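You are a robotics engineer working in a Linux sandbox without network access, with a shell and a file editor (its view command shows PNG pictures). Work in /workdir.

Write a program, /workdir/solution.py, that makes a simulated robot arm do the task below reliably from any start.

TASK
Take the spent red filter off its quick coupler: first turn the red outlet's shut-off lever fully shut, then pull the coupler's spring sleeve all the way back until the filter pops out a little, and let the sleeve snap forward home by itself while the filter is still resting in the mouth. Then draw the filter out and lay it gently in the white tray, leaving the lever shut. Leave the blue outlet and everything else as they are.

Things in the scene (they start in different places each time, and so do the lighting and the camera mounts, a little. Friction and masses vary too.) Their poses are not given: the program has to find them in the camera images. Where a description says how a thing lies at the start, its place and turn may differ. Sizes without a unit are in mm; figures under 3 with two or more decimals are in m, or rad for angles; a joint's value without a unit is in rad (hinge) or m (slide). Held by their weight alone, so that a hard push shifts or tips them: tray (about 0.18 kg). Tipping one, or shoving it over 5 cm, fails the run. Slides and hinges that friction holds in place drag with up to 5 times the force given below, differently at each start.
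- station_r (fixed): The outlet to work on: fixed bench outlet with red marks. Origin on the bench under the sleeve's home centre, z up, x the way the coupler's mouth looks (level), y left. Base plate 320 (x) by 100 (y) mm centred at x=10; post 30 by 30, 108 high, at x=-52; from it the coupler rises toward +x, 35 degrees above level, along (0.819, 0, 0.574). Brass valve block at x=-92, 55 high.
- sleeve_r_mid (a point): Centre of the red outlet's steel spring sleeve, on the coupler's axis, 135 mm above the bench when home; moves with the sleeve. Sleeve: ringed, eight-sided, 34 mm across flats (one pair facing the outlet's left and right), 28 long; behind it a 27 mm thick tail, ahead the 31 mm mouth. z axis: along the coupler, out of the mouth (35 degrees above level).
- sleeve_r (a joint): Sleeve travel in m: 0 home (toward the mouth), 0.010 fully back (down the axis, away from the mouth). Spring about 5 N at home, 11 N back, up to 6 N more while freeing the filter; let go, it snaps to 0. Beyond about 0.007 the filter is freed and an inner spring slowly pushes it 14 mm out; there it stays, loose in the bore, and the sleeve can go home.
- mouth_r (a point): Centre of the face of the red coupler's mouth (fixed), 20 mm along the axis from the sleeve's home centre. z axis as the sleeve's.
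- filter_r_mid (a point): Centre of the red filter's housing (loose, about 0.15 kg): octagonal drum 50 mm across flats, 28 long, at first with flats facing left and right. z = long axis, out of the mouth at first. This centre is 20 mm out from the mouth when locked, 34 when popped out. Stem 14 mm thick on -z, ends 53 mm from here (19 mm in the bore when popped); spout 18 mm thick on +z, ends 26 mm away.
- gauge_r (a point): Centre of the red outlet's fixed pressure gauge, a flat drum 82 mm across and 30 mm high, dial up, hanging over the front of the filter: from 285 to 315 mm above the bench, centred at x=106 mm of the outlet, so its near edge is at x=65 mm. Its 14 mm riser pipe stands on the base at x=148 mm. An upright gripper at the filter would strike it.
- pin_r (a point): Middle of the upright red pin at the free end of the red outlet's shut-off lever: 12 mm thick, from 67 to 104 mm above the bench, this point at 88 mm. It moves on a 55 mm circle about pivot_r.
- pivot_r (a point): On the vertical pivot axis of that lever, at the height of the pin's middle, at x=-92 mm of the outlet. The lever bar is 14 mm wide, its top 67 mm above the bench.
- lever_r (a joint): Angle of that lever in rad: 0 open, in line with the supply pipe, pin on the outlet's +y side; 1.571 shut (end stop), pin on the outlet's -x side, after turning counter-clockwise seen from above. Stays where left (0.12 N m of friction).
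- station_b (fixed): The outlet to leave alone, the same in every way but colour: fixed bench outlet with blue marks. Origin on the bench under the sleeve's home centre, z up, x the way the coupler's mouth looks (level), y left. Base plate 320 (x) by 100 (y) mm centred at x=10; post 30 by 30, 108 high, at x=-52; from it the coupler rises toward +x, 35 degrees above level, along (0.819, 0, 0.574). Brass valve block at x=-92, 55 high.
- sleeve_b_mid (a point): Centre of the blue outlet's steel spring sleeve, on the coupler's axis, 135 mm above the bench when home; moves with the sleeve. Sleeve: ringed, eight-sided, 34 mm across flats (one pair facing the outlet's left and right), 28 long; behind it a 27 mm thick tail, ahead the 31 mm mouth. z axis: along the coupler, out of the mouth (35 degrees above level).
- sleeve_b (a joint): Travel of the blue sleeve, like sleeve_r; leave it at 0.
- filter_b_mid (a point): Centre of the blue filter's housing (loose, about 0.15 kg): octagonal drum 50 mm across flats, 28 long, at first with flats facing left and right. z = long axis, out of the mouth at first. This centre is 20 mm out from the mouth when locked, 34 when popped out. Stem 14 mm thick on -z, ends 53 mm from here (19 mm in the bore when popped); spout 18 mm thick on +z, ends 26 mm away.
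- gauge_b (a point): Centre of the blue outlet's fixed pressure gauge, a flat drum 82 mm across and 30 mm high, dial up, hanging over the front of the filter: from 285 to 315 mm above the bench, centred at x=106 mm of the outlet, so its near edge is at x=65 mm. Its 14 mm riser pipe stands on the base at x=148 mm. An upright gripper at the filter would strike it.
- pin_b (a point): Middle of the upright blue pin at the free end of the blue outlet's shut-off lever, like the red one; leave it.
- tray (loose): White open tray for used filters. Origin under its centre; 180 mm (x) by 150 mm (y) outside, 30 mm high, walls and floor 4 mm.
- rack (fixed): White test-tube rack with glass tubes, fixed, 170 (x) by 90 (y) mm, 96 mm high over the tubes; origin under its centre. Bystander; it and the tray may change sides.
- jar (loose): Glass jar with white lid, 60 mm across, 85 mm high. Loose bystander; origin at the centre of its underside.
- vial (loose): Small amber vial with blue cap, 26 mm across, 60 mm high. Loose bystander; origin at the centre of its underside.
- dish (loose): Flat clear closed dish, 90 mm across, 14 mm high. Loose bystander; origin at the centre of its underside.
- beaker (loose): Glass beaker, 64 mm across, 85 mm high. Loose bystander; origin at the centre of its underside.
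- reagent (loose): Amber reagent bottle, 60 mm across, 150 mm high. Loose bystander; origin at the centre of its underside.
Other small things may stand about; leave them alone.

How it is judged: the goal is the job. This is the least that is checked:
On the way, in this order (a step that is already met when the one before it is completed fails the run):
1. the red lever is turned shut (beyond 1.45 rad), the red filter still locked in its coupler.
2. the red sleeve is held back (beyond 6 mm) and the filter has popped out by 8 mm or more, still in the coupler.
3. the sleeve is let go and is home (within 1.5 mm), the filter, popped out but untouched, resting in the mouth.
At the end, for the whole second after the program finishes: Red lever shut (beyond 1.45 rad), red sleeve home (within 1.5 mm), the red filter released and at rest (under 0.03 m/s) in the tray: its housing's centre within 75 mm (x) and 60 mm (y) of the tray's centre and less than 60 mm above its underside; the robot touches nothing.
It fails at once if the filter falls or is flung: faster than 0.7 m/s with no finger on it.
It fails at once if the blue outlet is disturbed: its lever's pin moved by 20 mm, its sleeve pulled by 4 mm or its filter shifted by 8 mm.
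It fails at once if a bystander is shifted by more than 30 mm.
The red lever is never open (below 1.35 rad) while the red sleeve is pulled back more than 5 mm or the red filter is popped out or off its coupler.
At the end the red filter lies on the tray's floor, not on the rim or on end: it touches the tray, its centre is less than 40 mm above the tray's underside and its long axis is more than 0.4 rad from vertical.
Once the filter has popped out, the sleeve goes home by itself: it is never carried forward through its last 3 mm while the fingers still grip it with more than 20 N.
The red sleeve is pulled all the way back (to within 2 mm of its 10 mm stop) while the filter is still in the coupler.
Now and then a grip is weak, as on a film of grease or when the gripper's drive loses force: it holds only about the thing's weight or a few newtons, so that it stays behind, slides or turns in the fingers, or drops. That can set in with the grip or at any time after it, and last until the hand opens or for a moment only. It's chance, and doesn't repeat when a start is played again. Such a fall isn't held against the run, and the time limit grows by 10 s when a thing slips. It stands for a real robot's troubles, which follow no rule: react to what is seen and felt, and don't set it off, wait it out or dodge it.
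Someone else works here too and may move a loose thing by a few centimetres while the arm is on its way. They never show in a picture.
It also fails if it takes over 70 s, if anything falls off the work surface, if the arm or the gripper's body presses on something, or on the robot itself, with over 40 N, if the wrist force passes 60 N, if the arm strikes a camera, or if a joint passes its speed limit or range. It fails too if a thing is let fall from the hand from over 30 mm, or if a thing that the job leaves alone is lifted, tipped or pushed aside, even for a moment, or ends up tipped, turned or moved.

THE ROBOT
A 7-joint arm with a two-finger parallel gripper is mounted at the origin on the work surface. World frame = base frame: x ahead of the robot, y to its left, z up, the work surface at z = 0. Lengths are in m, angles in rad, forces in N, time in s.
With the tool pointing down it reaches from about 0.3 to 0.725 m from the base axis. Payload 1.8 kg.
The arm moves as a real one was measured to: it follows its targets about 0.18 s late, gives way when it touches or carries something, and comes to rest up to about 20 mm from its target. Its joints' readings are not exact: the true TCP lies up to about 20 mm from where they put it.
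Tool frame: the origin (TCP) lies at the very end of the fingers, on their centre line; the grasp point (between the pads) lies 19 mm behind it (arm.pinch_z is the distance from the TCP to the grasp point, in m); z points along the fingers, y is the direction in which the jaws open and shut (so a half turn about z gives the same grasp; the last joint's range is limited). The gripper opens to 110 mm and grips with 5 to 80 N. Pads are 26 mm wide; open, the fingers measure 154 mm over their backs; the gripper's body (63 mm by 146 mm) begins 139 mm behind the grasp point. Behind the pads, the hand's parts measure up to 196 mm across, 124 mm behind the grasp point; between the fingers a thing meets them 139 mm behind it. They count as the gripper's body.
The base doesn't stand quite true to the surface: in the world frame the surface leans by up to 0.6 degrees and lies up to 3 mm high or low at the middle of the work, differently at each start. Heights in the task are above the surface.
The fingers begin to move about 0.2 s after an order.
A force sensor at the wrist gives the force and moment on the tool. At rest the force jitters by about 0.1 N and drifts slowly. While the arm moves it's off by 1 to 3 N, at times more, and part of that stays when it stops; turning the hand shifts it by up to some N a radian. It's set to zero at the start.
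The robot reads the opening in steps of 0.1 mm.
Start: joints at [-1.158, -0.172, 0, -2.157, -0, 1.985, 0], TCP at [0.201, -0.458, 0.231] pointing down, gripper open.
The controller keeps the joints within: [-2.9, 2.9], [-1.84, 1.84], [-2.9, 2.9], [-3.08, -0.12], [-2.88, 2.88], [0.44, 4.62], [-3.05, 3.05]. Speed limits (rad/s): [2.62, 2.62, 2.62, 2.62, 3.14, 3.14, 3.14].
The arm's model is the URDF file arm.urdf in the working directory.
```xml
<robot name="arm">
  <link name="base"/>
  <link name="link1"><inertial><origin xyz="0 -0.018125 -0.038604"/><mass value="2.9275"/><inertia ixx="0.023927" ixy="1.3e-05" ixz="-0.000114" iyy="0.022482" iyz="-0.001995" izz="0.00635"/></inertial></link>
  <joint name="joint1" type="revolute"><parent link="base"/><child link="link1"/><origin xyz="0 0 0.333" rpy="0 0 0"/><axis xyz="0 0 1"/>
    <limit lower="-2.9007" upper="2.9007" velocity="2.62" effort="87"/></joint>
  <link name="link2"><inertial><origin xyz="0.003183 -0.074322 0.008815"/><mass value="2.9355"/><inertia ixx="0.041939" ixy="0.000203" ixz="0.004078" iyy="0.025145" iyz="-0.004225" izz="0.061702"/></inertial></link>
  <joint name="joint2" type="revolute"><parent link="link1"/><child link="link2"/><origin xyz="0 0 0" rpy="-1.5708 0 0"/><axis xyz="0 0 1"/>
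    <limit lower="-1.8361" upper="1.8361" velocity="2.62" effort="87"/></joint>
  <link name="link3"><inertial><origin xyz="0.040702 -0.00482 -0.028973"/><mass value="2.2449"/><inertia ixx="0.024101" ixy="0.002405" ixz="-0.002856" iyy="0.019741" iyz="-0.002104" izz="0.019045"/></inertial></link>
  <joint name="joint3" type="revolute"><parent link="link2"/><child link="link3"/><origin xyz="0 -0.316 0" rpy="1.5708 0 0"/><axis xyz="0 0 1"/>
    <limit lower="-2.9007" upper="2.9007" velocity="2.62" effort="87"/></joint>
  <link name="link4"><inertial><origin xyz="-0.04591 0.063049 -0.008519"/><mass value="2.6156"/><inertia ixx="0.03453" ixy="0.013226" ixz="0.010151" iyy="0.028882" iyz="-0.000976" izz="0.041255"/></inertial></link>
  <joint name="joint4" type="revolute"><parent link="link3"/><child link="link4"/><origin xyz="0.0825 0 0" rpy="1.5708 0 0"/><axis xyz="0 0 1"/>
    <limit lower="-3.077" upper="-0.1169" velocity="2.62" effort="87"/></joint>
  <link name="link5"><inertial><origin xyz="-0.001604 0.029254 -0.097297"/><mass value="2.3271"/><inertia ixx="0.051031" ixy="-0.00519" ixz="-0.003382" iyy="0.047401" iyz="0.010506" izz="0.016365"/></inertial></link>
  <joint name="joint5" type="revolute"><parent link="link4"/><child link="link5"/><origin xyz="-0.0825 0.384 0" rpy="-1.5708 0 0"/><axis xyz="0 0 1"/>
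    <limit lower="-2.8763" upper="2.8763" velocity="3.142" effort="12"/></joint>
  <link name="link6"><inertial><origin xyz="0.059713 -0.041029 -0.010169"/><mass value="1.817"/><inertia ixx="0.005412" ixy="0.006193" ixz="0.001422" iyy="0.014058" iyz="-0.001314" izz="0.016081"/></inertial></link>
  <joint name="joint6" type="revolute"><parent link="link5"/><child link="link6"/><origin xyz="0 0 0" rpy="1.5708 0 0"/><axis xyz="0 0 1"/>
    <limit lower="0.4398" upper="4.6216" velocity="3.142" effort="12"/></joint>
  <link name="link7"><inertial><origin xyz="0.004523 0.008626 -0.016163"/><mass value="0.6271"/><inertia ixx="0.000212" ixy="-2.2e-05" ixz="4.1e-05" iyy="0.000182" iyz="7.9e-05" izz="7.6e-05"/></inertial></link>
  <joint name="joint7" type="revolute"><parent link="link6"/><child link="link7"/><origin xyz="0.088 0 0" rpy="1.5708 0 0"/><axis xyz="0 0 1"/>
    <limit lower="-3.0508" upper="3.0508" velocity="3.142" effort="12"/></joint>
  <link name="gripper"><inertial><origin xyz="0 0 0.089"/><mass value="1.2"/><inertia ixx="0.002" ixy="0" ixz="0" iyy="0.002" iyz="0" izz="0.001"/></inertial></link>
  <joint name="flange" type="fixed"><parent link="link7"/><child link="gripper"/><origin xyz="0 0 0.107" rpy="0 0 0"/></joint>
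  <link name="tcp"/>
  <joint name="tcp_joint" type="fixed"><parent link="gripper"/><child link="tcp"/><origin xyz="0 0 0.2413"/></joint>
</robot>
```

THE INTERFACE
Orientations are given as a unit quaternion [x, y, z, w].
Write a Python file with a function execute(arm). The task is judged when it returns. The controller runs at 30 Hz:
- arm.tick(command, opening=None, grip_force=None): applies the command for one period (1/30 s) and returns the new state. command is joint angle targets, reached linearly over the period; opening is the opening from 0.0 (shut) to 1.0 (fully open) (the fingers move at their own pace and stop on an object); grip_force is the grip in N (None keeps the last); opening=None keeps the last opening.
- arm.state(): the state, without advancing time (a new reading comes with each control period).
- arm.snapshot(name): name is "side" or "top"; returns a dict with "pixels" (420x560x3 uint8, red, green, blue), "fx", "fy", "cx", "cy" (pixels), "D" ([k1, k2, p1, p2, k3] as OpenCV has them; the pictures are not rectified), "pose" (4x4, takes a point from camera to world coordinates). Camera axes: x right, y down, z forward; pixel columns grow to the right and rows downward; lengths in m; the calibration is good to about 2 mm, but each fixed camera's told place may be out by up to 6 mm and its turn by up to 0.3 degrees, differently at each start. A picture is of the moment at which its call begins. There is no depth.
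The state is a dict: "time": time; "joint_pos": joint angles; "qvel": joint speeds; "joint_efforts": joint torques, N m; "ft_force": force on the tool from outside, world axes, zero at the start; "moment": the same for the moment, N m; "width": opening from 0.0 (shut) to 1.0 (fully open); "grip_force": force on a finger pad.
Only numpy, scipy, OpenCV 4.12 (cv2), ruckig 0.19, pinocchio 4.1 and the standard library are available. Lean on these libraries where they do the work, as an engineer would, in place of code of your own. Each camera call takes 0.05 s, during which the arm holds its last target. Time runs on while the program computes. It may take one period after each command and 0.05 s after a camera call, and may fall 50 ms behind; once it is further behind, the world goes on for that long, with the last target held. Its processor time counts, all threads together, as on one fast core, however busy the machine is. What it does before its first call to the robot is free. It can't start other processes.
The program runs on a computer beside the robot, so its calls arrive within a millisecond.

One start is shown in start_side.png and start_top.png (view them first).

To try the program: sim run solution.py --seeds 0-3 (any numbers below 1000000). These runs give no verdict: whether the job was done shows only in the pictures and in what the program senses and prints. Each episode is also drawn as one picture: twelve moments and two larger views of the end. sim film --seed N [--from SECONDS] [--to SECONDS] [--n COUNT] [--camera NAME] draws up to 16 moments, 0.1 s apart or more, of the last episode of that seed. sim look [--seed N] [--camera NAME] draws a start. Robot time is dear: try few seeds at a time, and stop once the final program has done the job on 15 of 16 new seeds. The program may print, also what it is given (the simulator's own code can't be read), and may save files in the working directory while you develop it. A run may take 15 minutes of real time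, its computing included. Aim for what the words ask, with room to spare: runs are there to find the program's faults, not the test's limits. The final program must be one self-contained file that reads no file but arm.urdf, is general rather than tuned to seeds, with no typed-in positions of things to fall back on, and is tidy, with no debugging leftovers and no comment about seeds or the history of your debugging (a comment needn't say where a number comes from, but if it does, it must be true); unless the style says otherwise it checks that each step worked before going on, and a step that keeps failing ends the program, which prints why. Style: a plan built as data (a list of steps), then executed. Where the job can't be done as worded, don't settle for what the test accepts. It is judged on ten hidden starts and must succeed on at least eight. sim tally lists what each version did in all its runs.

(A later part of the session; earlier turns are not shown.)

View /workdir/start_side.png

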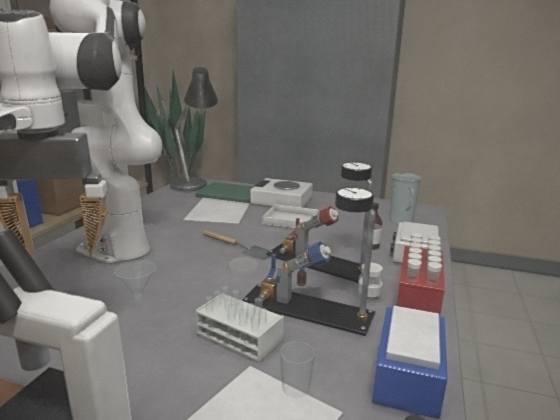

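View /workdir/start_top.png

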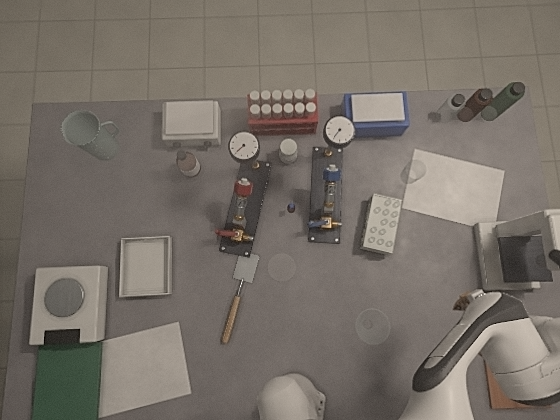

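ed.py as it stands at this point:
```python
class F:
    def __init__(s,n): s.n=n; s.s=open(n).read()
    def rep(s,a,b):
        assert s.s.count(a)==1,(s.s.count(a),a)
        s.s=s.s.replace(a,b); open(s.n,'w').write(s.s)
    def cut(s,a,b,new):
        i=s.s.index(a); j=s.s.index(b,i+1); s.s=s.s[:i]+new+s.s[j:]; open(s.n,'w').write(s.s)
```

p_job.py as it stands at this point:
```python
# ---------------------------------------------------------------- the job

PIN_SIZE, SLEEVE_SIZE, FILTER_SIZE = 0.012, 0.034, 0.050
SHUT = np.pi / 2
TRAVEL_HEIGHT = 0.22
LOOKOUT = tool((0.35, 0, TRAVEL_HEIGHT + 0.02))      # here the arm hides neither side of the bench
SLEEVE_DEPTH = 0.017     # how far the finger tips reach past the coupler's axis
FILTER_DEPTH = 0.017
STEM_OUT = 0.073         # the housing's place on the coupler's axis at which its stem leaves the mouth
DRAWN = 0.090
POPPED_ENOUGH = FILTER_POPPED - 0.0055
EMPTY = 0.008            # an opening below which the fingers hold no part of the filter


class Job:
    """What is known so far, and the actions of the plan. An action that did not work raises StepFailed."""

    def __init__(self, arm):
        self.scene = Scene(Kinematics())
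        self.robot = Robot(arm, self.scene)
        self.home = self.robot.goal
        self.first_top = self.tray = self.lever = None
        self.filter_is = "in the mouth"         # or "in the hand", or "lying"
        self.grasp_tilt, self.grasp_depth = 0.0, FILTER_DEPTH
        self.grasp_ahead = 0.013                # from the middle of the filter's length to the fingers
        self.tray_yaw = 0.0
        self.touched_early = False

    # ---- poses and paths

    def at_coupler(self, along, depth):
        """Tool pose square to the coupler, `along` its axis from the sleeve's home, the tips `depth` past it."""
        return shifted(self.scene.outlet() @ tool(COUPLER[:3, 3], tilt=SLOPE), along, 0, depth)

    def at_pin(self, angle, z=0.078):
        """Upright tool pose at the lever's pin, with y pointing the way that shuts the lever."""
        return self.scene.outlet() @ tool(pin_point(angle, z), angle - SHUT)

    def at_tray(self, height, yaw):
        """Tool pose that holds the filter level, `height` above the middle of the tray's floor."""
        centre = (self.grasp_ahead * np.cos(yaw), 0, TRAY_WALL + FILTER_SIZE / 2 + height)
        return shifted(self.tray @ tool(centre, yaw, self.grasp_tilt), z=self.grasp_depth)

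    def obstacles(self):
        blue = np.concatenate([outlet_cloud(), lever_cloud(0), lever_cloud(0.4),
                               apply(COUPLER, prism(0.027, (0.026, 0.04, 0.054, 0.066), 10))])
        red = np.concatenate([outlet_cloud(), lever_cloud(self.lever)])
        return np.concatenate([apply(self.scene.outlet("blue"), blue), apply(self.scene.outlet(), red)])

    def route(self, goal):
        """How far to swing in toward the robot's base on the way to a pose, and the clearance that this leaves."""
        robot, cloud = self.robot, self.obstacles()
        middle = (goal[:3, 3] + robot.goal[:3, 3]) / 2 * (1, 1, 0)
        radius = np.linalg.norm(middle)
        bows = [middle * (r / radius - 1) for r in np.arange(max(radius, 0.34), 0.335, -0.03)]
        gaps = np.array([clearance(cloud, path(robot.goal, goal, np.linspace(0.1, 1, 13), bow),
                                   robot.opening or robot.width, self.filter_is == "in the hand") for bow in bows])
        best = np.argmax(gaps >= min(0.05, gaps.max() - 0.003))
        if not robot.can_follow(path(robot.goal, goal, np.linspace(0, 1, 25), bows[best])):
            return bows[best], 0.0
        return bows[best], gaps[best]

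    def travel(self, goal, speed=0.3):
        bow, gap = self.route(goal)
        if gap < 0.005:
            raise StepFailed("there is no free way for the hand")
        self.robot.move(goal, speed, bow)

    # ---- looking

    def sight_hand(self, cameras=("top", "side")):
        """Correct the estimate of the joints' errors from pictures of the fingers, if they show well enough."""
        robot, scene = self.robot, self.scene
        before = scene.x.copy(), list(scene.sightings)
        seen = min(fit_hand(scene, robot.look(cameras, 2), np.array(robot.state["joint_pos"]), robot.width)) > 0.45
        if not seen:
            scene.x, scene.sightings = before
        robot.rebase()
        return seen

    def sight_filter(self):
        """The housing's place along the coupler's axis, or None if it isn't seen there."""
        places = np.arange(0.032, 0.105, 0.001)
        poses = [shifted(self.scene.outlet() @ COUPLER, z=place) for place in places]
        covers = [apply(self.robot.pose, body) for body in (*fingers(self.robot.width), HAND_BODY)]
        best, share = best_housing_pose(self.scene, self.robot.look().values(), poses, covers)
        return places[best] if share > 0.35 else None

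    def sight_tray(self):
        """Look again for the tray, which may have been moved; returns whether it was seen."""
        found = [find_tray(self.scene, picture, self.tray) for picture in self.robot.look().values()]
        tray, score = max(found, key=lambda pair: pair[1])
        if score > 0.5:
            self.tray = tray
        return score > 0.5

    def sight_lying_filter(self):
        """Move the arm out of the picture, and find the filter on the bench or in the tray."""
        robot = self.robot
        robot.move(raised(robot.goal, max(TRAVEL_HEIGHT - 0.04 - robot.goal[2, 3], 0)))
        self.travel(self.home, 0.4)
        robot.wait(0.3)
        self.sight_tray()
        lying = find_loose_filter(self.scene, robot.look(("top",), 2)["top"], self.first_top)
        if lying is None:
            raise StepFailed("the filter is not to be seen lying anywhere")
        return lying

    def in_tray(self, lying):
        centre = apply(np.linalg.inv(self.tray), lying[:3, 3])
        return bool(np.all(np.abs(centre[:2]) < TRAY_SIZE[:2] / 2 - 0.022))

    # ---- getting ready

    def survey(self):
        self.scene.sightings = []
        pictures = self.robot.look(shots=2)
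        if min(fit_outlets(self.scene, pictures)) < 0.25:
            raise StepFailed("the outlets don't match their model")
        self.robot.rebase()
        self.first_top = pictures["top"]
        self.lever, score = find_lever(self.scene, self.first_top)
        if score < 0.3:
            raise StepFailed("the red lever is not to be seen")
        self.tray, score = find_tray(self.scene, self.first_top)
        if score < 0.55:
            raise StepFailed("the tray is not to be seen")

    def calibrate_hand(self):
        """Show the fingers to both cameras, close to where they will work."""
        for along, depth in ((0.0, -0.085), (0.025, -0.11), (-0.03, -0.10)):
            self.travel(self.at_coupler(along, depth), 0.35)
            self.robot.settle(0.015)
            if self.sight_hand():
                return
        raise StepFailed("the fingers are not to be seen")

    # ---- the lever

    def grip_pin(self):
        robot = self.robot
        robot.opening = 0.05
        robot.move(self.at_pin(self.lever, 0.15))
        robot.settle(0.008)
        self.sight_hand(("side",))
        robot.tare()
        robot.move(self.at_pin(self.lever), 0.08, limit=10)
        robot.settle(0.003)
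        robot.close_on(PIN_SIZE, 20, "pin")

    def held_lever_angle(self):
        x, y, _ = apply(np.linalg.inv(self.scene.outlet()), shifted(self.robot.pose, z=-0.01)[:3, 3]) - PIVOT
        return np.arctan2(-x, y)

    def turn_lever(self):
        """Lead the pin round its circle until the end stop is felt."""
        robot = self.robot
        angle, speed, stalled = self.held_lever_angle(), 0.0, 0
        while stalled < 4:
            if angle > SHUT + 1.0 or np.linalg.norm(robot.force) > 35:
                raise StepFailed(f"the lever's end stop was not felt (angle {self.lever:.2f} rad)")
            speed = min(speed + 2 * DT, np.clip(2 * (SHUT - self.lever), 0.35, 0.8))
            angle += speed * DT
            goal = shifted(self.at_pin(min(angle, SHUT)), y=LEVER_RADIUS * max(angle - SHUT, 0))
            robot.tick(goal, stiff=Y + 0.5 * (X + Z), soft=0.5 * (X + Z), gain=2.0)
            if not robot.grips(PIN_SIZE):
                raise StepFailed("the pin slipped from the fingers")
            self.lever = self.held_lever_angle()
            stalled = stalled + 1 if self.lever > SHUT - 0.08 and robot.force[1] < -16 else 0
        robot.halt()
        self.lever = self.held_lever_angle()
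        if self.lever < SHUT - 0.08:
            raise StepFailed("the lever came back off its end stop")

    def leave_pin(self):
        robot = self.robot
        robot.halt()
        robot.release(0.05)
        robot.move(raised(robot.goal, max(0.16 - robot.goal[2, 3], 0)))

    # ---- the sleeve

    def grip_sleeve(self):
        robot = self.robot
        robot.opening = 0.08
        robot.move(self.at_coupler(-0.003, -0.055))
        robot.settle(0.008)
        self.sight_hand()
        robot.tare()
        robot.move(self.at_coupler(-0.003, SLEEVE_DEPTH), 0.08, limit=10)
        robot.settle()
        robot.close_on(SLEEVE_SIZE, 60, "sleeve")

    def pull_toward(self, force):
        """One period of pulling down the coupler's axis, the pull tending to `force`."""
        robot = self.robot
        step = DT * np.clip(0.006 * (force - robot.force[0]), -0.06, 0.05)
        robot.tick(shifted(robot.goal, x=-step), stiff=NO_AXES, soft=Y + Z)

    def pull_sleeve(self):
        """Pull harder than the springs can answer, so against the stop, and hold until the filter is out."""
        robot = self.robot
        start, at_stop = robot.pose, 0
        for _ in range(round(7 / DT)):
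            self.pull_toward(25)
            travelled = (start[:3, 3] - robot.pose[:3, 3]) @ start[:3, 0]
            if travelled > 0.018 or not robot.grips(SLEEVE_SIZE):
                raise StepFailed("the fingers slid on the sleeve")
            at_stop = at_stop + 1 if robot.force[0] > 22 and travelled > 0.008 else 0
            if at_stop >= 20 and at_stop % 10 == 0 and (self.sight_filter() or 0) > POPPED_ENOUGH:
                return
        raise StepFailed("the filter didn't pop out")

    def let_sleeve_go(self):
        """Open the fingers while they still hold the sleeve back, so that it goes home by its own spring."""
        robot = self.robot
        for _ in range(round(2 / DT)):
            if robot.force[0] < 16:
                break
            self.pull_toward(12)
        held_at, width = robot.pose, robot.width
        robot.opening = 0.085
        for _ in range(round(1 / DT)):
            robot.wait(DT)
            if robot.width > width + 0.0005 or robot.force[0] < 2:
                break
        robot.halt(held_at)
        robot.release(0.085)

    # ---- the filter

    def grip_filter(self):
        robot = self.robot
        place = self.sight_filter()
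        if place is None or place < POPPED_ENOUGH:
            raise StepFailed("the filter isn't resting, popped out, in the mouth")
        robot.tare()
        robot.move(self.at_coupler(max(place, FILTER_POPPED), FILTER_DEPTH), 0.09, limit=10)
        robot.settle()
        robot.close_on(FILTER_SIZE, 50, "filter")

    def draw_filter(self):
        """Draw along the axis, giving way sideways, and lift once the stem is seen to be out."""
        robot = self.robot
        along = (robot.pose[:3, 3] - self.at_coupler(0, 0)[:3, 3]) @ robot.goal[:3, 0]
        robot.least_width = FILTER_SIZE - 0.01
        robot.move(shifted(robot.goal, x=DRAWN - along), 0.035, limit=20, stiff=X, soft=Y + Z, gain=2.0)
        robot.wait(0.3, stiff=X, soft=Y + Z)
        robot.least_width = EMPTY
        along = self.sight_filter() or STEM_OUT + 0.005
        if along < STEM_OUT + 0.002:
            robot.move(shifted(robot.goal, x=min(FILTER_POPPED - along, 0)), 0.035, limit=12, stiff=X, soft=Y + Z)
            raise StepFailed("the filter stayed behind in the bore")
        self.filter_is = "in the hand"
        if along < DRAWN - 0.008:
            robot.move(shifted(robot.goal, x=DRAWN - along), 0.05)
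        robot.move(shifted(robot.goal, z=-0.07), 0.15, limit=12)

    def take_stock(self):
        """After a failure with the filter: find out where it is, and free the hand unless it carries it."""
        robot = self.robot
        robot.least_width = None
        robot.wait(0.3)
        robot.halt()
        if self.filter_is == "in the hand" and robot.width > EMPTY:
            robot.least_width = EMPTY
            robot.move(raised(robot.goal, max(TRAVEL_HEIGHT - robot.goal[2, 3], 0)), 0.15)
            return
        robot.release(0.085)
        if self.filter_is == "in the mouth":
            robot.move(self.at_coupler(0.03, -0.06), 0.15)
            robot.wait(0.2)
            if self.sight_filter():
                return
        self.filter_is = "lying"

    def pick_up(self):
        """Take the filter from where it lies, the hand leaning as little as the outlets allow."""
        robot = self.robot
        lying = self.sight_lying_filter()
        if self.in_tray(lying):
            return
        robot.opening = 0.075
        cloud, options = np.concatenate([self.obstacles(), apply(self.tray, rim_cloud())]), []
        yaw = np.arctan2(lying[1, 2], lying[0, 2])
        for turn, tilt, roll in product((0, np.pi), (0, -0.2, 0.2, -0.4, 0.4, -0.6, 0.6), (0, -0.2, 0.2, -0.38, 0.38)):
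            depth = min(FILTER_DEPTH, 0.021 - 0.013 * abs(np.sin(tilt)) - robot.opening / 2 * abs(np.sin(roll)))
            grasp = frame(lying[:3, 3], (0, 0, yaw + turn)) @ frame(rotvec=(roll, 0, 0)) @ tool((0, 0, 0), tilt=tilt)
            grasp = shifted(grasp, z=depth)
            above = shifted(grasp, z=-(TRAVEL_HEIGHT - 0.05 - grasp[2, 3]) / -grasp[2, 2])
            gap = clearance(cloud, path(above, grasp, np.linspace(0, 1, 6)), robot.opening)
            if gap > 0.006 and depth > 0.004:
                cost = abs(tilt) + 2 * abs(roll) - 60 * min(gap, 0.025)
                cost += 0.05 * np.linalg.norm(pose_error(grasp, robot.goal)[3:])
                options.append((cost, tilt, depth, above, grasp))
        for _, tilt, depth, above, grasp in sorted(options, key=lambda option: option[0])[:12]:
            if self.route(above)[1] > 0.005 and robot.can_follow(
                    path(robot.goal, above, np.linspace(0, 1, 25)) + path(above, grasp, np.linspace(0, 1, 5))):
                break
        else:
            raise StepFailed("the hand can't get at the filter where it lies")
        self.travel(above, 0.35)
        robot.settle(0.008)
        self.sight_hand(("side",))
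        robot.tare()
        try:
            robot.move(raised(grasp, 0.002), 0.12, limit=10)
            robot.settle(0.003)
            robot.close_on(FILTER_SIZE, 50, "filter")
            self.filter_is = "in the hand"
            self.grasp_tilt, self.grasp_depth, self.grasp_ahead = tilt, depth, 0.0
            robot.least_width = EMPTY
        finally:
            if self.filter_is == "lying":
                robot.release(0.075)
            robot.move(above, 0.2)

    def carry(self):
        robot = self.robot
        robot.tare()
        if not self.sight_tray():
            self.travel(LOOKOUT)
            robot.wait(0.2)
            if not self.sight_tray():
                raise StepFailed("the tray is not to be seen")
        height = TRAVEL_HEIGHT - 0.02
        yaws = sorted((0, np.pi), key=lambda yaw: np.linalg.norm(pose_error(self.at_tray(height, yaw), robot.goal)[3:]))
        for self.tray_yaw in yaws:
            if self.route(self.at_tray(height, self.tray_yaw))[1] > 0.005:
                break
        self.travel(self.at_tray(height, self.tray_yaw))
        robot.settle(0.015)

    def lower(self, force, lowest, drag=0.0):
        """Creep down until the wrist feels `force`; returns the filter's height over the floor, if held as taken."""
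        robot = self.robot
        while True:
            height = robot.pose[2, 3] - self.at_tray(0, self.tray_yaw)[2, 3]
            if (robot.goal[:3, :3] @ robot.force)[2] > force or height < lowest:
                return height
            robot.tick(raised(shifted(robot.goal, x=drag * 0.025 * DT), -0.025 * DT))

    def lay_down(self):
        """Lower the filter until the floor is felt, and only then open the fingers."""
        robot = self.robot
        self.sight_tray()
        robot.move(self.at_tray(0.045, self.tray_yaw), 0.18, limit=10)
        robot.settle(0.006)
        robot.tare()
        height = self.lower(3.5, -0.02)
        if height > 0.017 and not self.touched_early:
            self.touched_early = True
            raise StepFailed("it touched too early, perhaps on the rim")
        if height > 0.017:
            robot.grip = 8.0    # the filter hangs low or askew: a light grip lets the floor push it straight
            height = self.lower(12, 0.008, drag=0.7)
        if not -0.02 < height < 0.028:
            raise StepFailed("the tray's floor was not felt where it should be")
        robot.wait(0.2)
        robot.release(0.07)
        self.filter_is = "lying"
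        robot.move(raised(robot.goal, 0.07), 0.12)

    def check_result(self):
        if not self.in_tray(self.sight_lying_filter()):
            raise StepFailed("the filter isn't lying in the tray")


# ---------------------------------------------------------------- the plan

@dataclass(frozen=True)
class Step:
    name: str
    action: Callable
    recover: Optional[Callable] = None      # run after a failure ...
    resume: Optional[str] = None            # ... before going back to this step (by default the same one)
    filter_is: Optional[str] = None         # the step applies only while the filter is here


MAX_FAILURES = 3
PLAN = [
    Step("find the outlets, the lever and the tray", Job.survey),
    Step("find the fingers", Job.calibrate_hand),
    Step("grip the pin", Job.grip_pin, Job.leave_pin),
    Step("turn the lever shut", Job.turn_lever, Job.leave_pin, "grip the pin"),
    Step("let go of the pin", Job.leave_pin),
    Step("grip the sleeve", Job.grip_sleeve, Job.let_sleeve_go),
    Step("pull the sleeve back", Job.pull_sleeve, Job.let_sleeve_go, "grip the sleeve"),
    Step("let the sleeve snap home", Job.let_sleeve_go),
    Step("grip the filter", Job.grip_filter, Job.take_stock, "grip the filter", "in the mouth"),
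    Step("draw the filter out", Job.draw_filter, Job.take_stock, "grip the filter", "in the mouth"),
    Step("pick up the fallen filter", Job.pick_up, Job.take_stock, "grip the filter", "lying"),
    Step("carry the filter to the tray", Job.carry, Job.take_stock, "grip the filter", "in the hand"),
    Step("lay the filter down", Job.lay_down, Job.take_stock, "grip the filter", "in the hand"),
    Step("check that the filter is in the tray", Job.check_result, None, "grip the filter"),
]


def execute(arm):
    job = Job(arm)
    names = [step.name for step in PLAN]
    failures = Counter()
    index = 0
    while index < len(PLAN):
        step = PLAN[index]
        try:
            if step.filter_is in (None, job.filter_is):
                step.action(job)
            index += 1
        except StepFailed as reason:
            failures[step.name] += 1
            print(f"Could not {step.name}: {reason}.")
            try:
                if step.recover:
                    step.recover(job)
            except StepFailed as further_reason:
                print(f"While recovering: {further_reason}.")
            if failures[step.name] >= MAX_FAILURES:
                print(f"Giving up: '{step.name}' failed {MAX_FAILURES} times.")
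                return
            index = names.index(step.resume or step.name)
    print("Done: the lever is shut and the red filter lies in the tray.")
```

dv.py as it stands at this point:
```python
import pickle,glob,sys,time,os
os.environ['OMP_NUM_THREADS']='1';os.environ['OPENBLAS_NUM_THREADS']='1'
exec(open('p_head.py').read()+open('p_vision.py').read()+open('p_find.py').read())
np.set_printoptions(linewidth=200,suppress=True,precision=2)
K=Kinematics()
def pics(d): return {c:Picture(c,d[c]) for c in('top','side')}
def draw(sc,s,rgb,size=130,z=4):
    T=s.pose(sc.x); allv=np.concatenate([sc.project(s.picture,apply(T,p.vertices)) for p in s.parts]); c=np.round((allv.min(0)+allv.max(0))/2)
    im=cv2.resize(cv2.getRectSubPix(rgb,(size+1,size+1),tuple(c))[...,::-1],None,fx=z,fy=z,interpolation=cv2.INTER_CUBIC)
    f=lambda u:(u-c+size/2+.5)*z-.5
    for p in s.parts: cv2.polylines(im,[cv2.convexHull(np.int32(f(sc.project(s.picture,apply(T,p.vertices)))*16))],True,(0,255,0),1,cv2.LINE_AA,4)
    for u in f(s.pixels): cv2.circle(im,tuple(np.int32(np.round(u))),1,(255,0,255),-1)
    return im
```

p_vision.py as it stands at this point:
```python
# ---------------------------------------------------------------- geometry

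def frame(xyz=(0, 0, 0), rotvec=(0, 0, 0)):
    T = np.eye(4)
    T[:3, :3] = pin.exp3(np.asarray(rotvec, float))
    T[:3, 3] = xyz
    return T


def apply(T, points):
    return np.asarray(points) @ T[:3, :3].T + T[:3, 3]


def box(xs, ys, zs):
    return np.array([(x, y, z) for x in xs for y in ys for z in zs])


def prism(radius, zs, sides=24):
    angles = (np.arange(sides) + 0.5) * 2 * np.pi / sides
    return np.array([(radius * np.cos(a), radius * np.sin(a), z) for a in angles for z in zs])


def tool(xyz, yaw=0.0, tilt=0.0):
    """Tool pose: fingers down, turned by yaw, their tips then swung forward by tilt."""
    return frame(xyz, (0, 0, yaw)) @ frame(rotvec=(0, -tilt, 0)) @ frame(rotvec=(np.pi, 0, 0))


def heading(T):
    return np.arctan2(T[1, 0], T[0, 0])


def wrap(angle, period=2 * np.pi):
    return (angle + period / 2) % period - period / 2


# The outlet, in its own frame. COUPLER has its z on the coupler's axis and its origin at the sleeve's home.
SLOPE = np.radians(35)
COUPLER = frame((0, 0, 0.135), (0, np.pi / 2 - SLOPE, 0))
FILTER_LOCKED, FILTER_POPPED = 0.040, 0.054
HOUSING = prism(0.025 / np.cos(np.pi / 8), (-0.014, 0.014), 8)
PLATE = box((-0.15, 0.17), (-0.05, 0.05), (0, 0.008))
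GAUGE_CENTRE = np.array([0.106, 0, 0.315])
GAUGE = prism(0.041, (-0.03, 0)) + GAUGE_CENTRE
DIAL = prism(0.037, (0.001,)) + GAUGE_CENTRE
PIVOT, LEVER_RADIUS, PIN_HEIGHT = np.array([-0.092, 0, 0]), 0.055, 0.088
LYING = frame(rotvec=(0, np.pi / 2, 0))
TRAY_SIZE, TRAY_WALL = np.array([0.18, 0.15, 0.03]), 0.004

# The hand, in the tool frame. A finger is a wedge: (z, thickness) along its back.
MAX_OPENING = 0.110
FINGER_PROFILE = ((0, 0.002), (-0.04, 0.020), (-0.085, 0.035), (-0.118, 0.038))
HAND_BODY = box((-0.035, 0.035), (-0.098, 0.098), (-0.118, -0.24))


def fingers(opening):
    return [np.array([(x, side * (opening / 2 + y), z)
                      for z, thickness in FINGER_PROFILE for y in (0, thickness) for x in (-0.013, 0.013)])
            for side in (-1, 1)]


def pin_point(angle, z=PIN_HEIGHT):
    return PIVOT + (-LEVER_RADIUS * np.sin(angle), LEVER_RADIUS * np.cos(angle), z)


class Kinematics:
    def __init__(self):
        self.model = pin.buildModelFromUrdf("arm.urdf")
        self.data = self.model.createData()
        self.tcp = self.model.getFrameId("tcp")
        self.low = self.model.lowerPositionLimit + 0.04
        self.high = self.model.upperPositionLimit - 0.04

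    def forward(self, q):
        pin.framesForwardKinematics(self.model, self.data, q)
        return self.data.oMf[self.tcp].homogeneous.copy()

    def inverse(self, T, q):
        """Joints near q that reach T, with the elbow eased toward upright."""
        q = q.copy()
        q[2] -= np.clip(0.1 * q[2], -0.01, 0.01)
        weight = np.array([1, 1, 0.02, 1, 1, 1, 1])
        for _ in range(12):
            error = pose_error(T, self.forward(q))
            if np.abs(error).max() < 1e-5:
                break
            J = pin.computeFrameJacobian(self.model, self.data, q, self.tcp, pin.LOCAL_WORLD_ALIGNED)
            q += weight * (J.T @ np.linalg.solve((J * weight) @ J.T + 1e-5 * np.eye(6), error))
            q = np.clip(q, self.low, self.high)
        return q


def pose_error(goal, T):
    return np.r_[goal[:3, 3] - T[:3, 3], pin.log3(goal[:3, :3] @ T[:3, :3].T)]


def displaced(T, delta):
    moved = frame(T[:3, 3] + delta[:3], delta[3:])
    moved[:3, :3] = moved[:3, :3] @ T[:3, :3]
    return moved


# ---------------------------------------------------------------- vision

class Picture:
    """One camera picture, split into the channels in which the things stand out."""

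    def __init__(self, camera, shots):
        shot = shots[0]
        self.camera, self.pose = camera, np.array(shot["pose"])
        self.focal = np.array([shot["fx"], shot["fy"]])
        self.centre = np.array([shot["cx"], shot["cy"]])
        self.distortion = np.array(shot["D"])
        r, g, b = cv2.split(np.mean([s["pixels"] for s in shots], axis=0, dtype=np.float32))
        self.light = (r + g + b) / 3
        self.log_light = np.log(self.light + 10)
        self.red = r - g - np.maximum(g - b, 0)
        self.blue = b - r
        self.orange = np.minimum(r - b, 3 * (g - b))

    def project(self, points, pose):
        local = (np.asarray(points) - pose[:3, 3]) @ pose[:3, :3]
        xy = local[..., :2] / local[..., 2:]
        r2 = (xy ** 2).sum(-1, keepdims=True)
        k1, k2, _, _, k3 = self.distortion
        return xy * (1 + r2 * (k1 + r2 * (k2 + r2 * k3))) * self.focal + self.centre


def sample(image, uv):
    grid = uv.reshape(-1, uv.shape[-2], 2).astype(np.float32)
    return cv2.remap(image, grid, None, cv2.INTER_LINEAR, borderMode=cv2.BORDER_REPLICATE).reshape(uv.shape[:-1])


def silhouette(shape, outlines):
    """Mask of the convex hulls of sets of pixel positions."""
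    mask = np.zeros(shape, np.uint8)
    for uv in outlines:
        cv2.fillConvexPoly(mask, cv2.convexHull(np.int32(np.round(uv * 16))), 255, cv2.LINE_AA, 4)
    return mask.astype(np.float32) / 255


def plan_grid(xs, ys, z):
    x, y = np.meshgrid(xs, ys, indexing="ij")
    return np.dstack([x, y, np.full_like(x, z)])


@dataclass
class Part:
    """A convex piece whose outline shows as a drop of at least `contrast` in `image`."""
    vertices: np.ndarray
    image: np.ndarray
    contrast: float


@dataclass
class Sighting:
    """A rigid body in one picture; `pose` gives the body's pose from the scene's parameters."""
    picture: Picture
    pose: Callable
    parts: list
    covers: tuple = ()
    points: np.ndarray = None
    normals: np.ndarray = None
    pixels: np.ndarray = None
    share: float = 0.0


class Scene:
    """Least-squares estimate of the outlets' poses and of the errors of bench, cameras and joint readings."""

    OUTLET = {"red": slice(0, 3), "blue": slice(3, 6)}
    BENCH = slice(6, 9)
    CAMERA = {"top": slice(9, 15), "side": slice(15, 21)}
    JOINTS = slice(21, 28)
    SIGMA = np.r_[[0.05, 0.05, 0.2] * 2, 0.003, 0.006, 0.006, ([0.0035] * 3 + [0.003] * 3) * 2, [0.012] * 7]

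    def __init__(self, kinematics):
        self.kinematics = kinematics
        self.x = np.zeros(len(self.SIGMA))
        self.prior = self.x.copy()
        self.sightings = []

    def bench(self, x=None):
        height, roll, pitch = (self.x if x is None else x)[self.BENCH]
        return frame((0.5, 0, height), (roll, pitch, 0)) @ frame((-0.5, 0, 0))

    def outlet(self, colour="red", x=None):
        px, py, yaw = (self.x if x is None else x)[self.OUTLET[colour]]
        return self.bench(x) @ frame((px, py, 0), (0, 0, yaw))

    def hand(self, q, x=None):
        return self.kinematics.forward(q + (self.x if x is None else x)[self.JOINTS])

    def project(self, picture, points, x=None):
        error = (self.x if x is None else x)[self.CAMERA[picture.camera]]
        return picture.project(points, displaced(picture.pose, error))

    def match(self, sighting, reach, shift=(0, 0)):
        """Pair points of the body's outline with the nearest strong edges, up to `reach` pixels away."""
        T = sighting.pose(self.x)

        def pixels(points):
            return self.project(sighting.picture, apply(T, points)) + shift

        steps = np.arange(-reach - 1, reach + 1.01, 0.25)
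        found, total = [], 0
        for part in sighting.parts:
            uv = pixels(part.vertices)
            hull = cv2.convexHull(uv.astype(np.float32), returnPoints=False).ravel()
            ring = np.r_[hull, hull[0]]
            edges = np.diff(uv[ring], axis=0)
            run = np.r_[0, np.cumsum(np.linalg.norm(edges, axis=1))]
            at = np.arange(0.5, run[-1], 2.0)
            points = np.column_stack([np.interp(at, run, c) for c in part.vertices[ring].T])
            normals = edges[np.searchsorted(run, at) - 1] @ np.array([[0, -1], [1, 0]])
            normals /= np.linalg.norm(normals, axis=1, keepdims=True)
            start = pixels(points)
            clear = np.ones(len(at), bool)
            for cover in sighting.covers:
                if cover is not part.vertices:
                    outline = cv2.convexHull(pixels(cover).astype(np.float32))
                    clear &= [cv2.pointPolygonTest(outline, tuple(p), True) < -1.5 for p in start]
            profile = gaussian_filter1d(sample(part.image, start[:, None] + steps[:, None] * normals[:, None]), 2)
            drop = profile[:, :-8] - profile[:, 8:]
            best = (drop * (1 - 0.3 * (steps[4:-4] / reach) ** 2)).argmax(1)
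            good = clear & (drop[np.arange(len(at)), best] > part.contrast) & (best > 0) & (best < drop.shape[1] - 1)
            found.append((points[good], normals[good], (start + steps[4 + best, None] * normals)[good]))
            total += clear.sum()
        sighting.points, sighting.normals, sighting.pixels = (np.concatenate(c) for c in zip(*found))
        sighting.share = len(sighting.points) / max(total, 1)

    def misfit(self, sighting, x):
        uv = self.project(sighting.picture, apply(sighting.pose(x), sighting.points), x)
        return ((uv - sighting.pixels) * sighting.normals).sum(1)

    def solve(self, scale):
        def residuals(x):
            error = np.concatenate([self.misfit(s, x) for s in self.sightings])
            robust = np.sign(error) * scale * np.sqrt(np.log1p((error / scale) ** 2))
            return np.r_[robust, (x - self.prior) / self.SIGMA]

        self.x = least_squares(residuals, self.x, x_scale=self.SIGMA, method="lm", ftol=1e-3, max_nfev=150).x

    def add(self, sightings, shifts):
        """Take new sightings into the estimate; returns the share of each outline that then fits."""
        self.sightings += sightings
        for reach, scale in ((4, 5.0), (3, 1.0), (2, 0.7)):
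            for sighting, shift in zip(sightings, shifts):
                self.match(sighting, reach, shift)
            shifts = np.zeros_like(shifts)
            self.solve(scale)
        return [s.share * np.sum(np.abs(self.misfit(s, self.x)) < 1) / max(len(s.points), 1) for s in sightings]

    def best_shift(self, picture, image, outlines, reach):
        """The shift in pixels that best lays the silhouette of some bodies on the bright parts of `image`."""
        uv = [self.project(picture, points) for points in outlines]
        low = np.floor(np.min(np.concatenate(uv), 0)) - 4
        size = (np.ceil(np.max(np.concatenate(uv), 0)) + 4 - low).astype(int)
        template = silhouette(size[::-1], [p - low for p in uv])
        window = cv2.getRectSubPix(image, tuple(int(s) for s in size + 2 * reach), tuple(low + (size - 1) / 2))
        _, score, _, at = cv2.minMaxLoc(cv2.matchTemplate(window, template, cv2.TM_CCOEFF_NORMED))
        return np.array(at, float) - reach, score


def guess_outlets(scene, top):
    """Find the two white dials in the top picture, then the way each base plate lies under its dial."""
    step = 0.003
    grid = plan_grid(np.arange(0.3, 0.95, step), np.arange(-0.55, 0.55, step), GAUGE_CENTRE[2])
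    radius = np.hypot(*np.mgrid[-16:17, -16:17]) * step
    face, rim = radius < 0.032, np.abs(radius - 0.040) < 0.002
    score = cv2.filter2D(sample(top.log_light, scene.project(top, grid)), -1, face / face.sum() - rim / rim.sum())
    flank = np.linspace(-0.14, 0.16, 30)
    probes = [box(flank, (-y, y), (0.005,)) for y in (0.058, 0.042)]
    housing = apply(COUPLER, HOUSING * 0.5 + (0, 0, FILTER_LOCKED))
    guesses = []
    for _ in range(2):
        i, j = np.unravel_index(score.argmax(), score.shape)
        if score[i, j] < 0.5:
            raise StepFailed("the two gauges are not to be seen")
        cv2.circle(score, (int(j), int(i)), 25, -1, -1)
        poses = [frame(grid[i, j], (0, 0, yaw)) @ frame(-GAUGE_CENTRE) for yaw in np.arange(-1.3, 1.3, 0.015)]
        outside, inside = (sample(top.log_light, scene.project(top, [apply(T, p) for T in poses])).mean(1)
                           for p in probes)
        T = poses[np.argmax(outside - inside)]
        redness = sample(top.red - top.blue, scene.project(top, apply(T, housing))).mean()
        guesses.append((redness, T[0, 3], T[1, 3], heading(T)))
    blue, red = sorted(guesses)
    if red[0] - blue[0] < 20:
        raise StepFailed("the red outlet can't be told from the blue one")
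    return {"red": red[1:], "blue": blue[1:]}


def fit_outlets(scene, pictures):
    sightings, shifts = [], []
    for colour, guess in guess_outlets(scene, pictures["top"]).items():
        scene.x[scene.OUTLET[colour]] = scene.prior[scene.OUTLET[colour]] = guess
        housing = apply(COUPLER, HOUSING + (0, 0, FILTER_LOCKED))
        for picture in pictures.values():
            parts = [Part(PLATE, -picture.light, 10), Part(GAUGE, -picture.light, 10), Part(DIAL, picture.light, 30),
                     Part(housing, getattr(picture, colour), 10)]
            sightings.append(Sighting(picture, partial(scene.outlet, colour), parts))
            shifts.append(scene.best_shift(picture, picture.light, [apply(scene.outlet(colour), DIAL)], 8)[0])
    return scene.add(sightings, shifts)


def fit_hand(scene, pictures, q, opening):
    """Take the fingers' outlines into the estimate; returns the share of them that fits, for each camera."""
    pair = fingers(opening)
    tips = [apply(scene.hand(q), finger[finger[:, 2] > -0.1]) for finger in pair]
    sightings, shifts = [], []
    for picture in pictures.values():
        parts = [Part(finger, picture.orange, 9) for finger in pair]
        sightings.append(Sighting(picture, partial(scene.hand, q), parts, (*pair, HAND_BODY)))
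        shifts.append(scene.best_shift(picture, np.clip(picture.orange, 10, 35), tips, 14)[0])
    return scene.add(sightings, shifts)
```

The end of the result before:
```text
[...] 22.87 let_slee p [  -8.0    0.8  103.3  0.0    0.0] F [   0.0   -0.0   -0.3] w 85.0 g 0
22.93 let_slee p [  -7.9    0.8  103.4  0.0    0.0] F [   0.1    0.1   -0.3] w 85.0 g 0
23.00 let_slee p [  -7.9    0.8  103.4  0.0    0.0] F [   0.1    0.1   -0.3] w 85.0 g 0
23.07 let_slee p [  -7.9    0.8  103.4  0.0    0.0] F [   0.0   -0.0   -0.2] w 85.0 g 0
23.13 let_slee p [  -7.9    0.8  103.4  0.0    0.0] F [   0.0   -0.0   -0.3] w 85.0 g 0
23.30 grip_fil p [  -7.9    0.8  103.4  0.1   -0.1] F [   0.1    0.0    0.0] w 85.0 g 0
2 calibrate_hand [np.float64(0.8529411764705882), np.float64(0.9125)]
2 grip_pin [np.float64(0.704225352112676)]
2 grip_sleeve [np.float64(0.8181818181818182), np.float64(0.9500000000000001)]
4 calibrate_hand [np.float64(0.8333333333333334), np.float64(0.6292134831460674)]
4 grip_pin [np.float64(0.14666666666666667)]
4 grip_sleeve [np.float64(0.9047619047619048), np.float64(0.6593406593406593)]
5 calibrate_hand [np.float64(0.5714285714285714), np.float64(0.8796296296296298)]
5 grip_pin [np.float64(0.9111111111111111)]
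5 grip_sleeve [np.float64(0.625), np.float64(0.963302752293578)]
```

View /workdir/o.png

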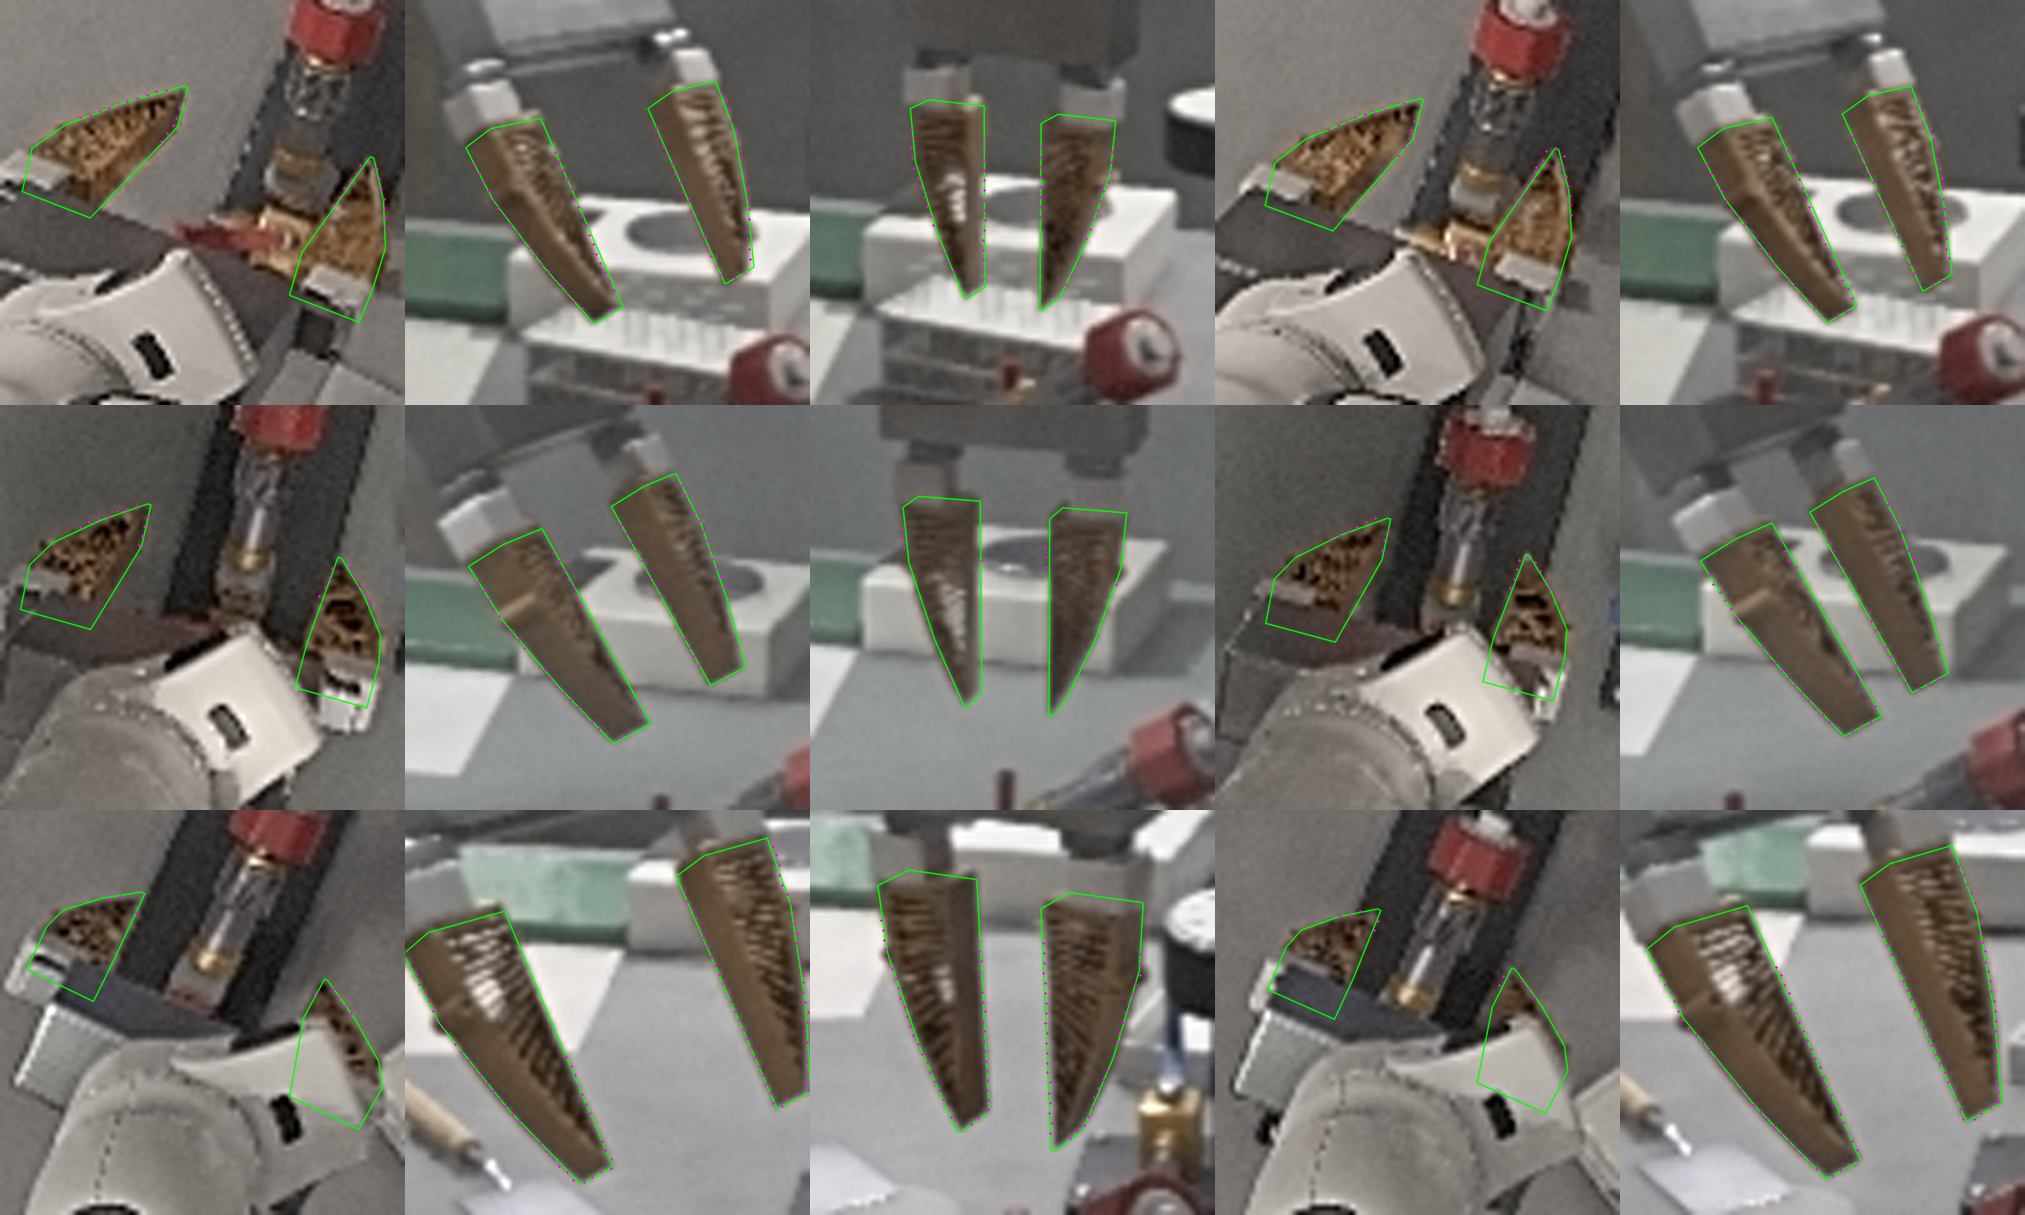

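```bash
cd /workdir; cat > v9.py <<'E'
exec(open('dv.py').read())
for f in sorted(glob.glob('data/run*.pkl')):
    L,P=pickle.load(open(f,'rb')); sc=Scene(K)
    def get(n): 
        return {c:[p[3] for p in P if p[0]==n and p[1]==c][:2] for c in('top','side') if any(p[0]==n and p[1]==c for p in P)},[p for p in P if p[0]==n][0][2]
    d,_=get('survey'); fit_outlets(sc,pics(d)); o=[]
    for n in('calibrate_hand','grip_pin','grip_sleeve'):
        d,st=get(n); k=len(sc.sightings); sh=fit_hand(sc,{c:Picture(c,d[c]) for c in d},st['joint_pos'],st['width']*.11)
        o+=[np.array(sh),[len(g.points) for g in sc.sightings[k:]]]
    print(f,*o,(np.linalg.inv(sc.outlet())@sc.hand(st['joint_pos']))[:3,3]*1e3)
E
python3 v9.py; python3 - <<'E'
from ed import F
f=F('p_vision.py')
f.rep("HAND_BODY = box((-0.035, 0.035), (-0.098, 0.098), (-0.118, -0.24))","HAND_BODY = box((-0.033, 0.033), (-0.075, 0.075), (-0.155, -0.24))")
f.rep('def pin_point','''def hand_parts(opening):
    """The two fingers, their holders and the gripper's body."""
    holders = [box((-0.015, 0.015), side * (opening / 2 + np.array([0.008, 0.04])), (-0.115, -0.155))
               for side in (-1, 1)]
    return [*fingers(opening), *holders, HAND_BODY]


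def pin_point''')
f.rep("    pair = fingers(opening)\n","    bodies = hand_parts(opening)\n    pair = bodies[:2]\n")
f.rep("picture.orange, 9)","picture.orange, 5)")
f.rep("parts, (*pair, HAND_BODY))","parts, bodies)")
f.rep("covers: tuple = ()","covers: Sequence = ()")
f.rep("max(total, 1)","max(total, 20)")
f=F('p_head.py'); f.rep("Optional","Optional, Sequence")
f=F('p_job.py'); f.rep("(*fingers(self.robot.width), HAND_BODY)","hand_parts(self.robot.width)")
E
echo; python3 v9.py
```

```text
data/run0.pkl [0.92 0.87] [33, 68] [0.49] [36] [0.85 0.82] [29, 65] [-39.05  -1.47 177.2 ]
data/run1.pkl [0.75 0.87] [26, 102] [0.82] [81] [0.79 0.8 ] [24, 94] [-38.44   1.17 176.43]
data/run2.pkl [0.85 0.91] [29, 73] [0.7] [50] [0.82 0.95] [28, 76] [-35.92  -5.14 180.01]
data/run3.pkl [0.92 0.94] [22, 102] [0.91] [83] [0.91 0.91] [20, 99] [-39.88   3.45 176.81]
data/run4.pkl [0.83 0.63] [20, 56] [0.15] [11] [0.9  0.66] [19, 60] [-40.94  -0.93 178.12]
data/run5.pkl [0.57 0.88] [8, 95] [0.91] [82] [0.62 0.96] [10, 105] [-40.67  -0.21 179.02]

data/run0.pkl [0.94 0.99] [49, 80] [0.81] [65] [0.92 0.99] [49, 79] [-38.66  -1.81 177.32]
data/run1.pkl [0.86 0.92] [47, 113] [0.87] [98] [0.87 0.88] [45, 112] [-38.36   1.42 176.33]
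data/run2.pkl [0.92 0.99] [48, 83] [0.97] [75] [0.92 1.  ] [46, 84] [-35.85  -5.23 180.68]
data/run3.pkl [0.95 1.  ] [39, 109] [0.94] [99] [0.97 0.96] [38, 108] [-39.63   3.76 176.77]
data/run4.pkl [0.95 1.  ] [37, 91] [0.82] [69] [0.97 1.  ] [37, 91] [-41.05  -1.28 178.16]
data/run5.pkl [0.9 1. ] [28, 114] [0.99] [103] [0.97 0.99] [30, 116] [-40.49  -0.51 179.32]
```

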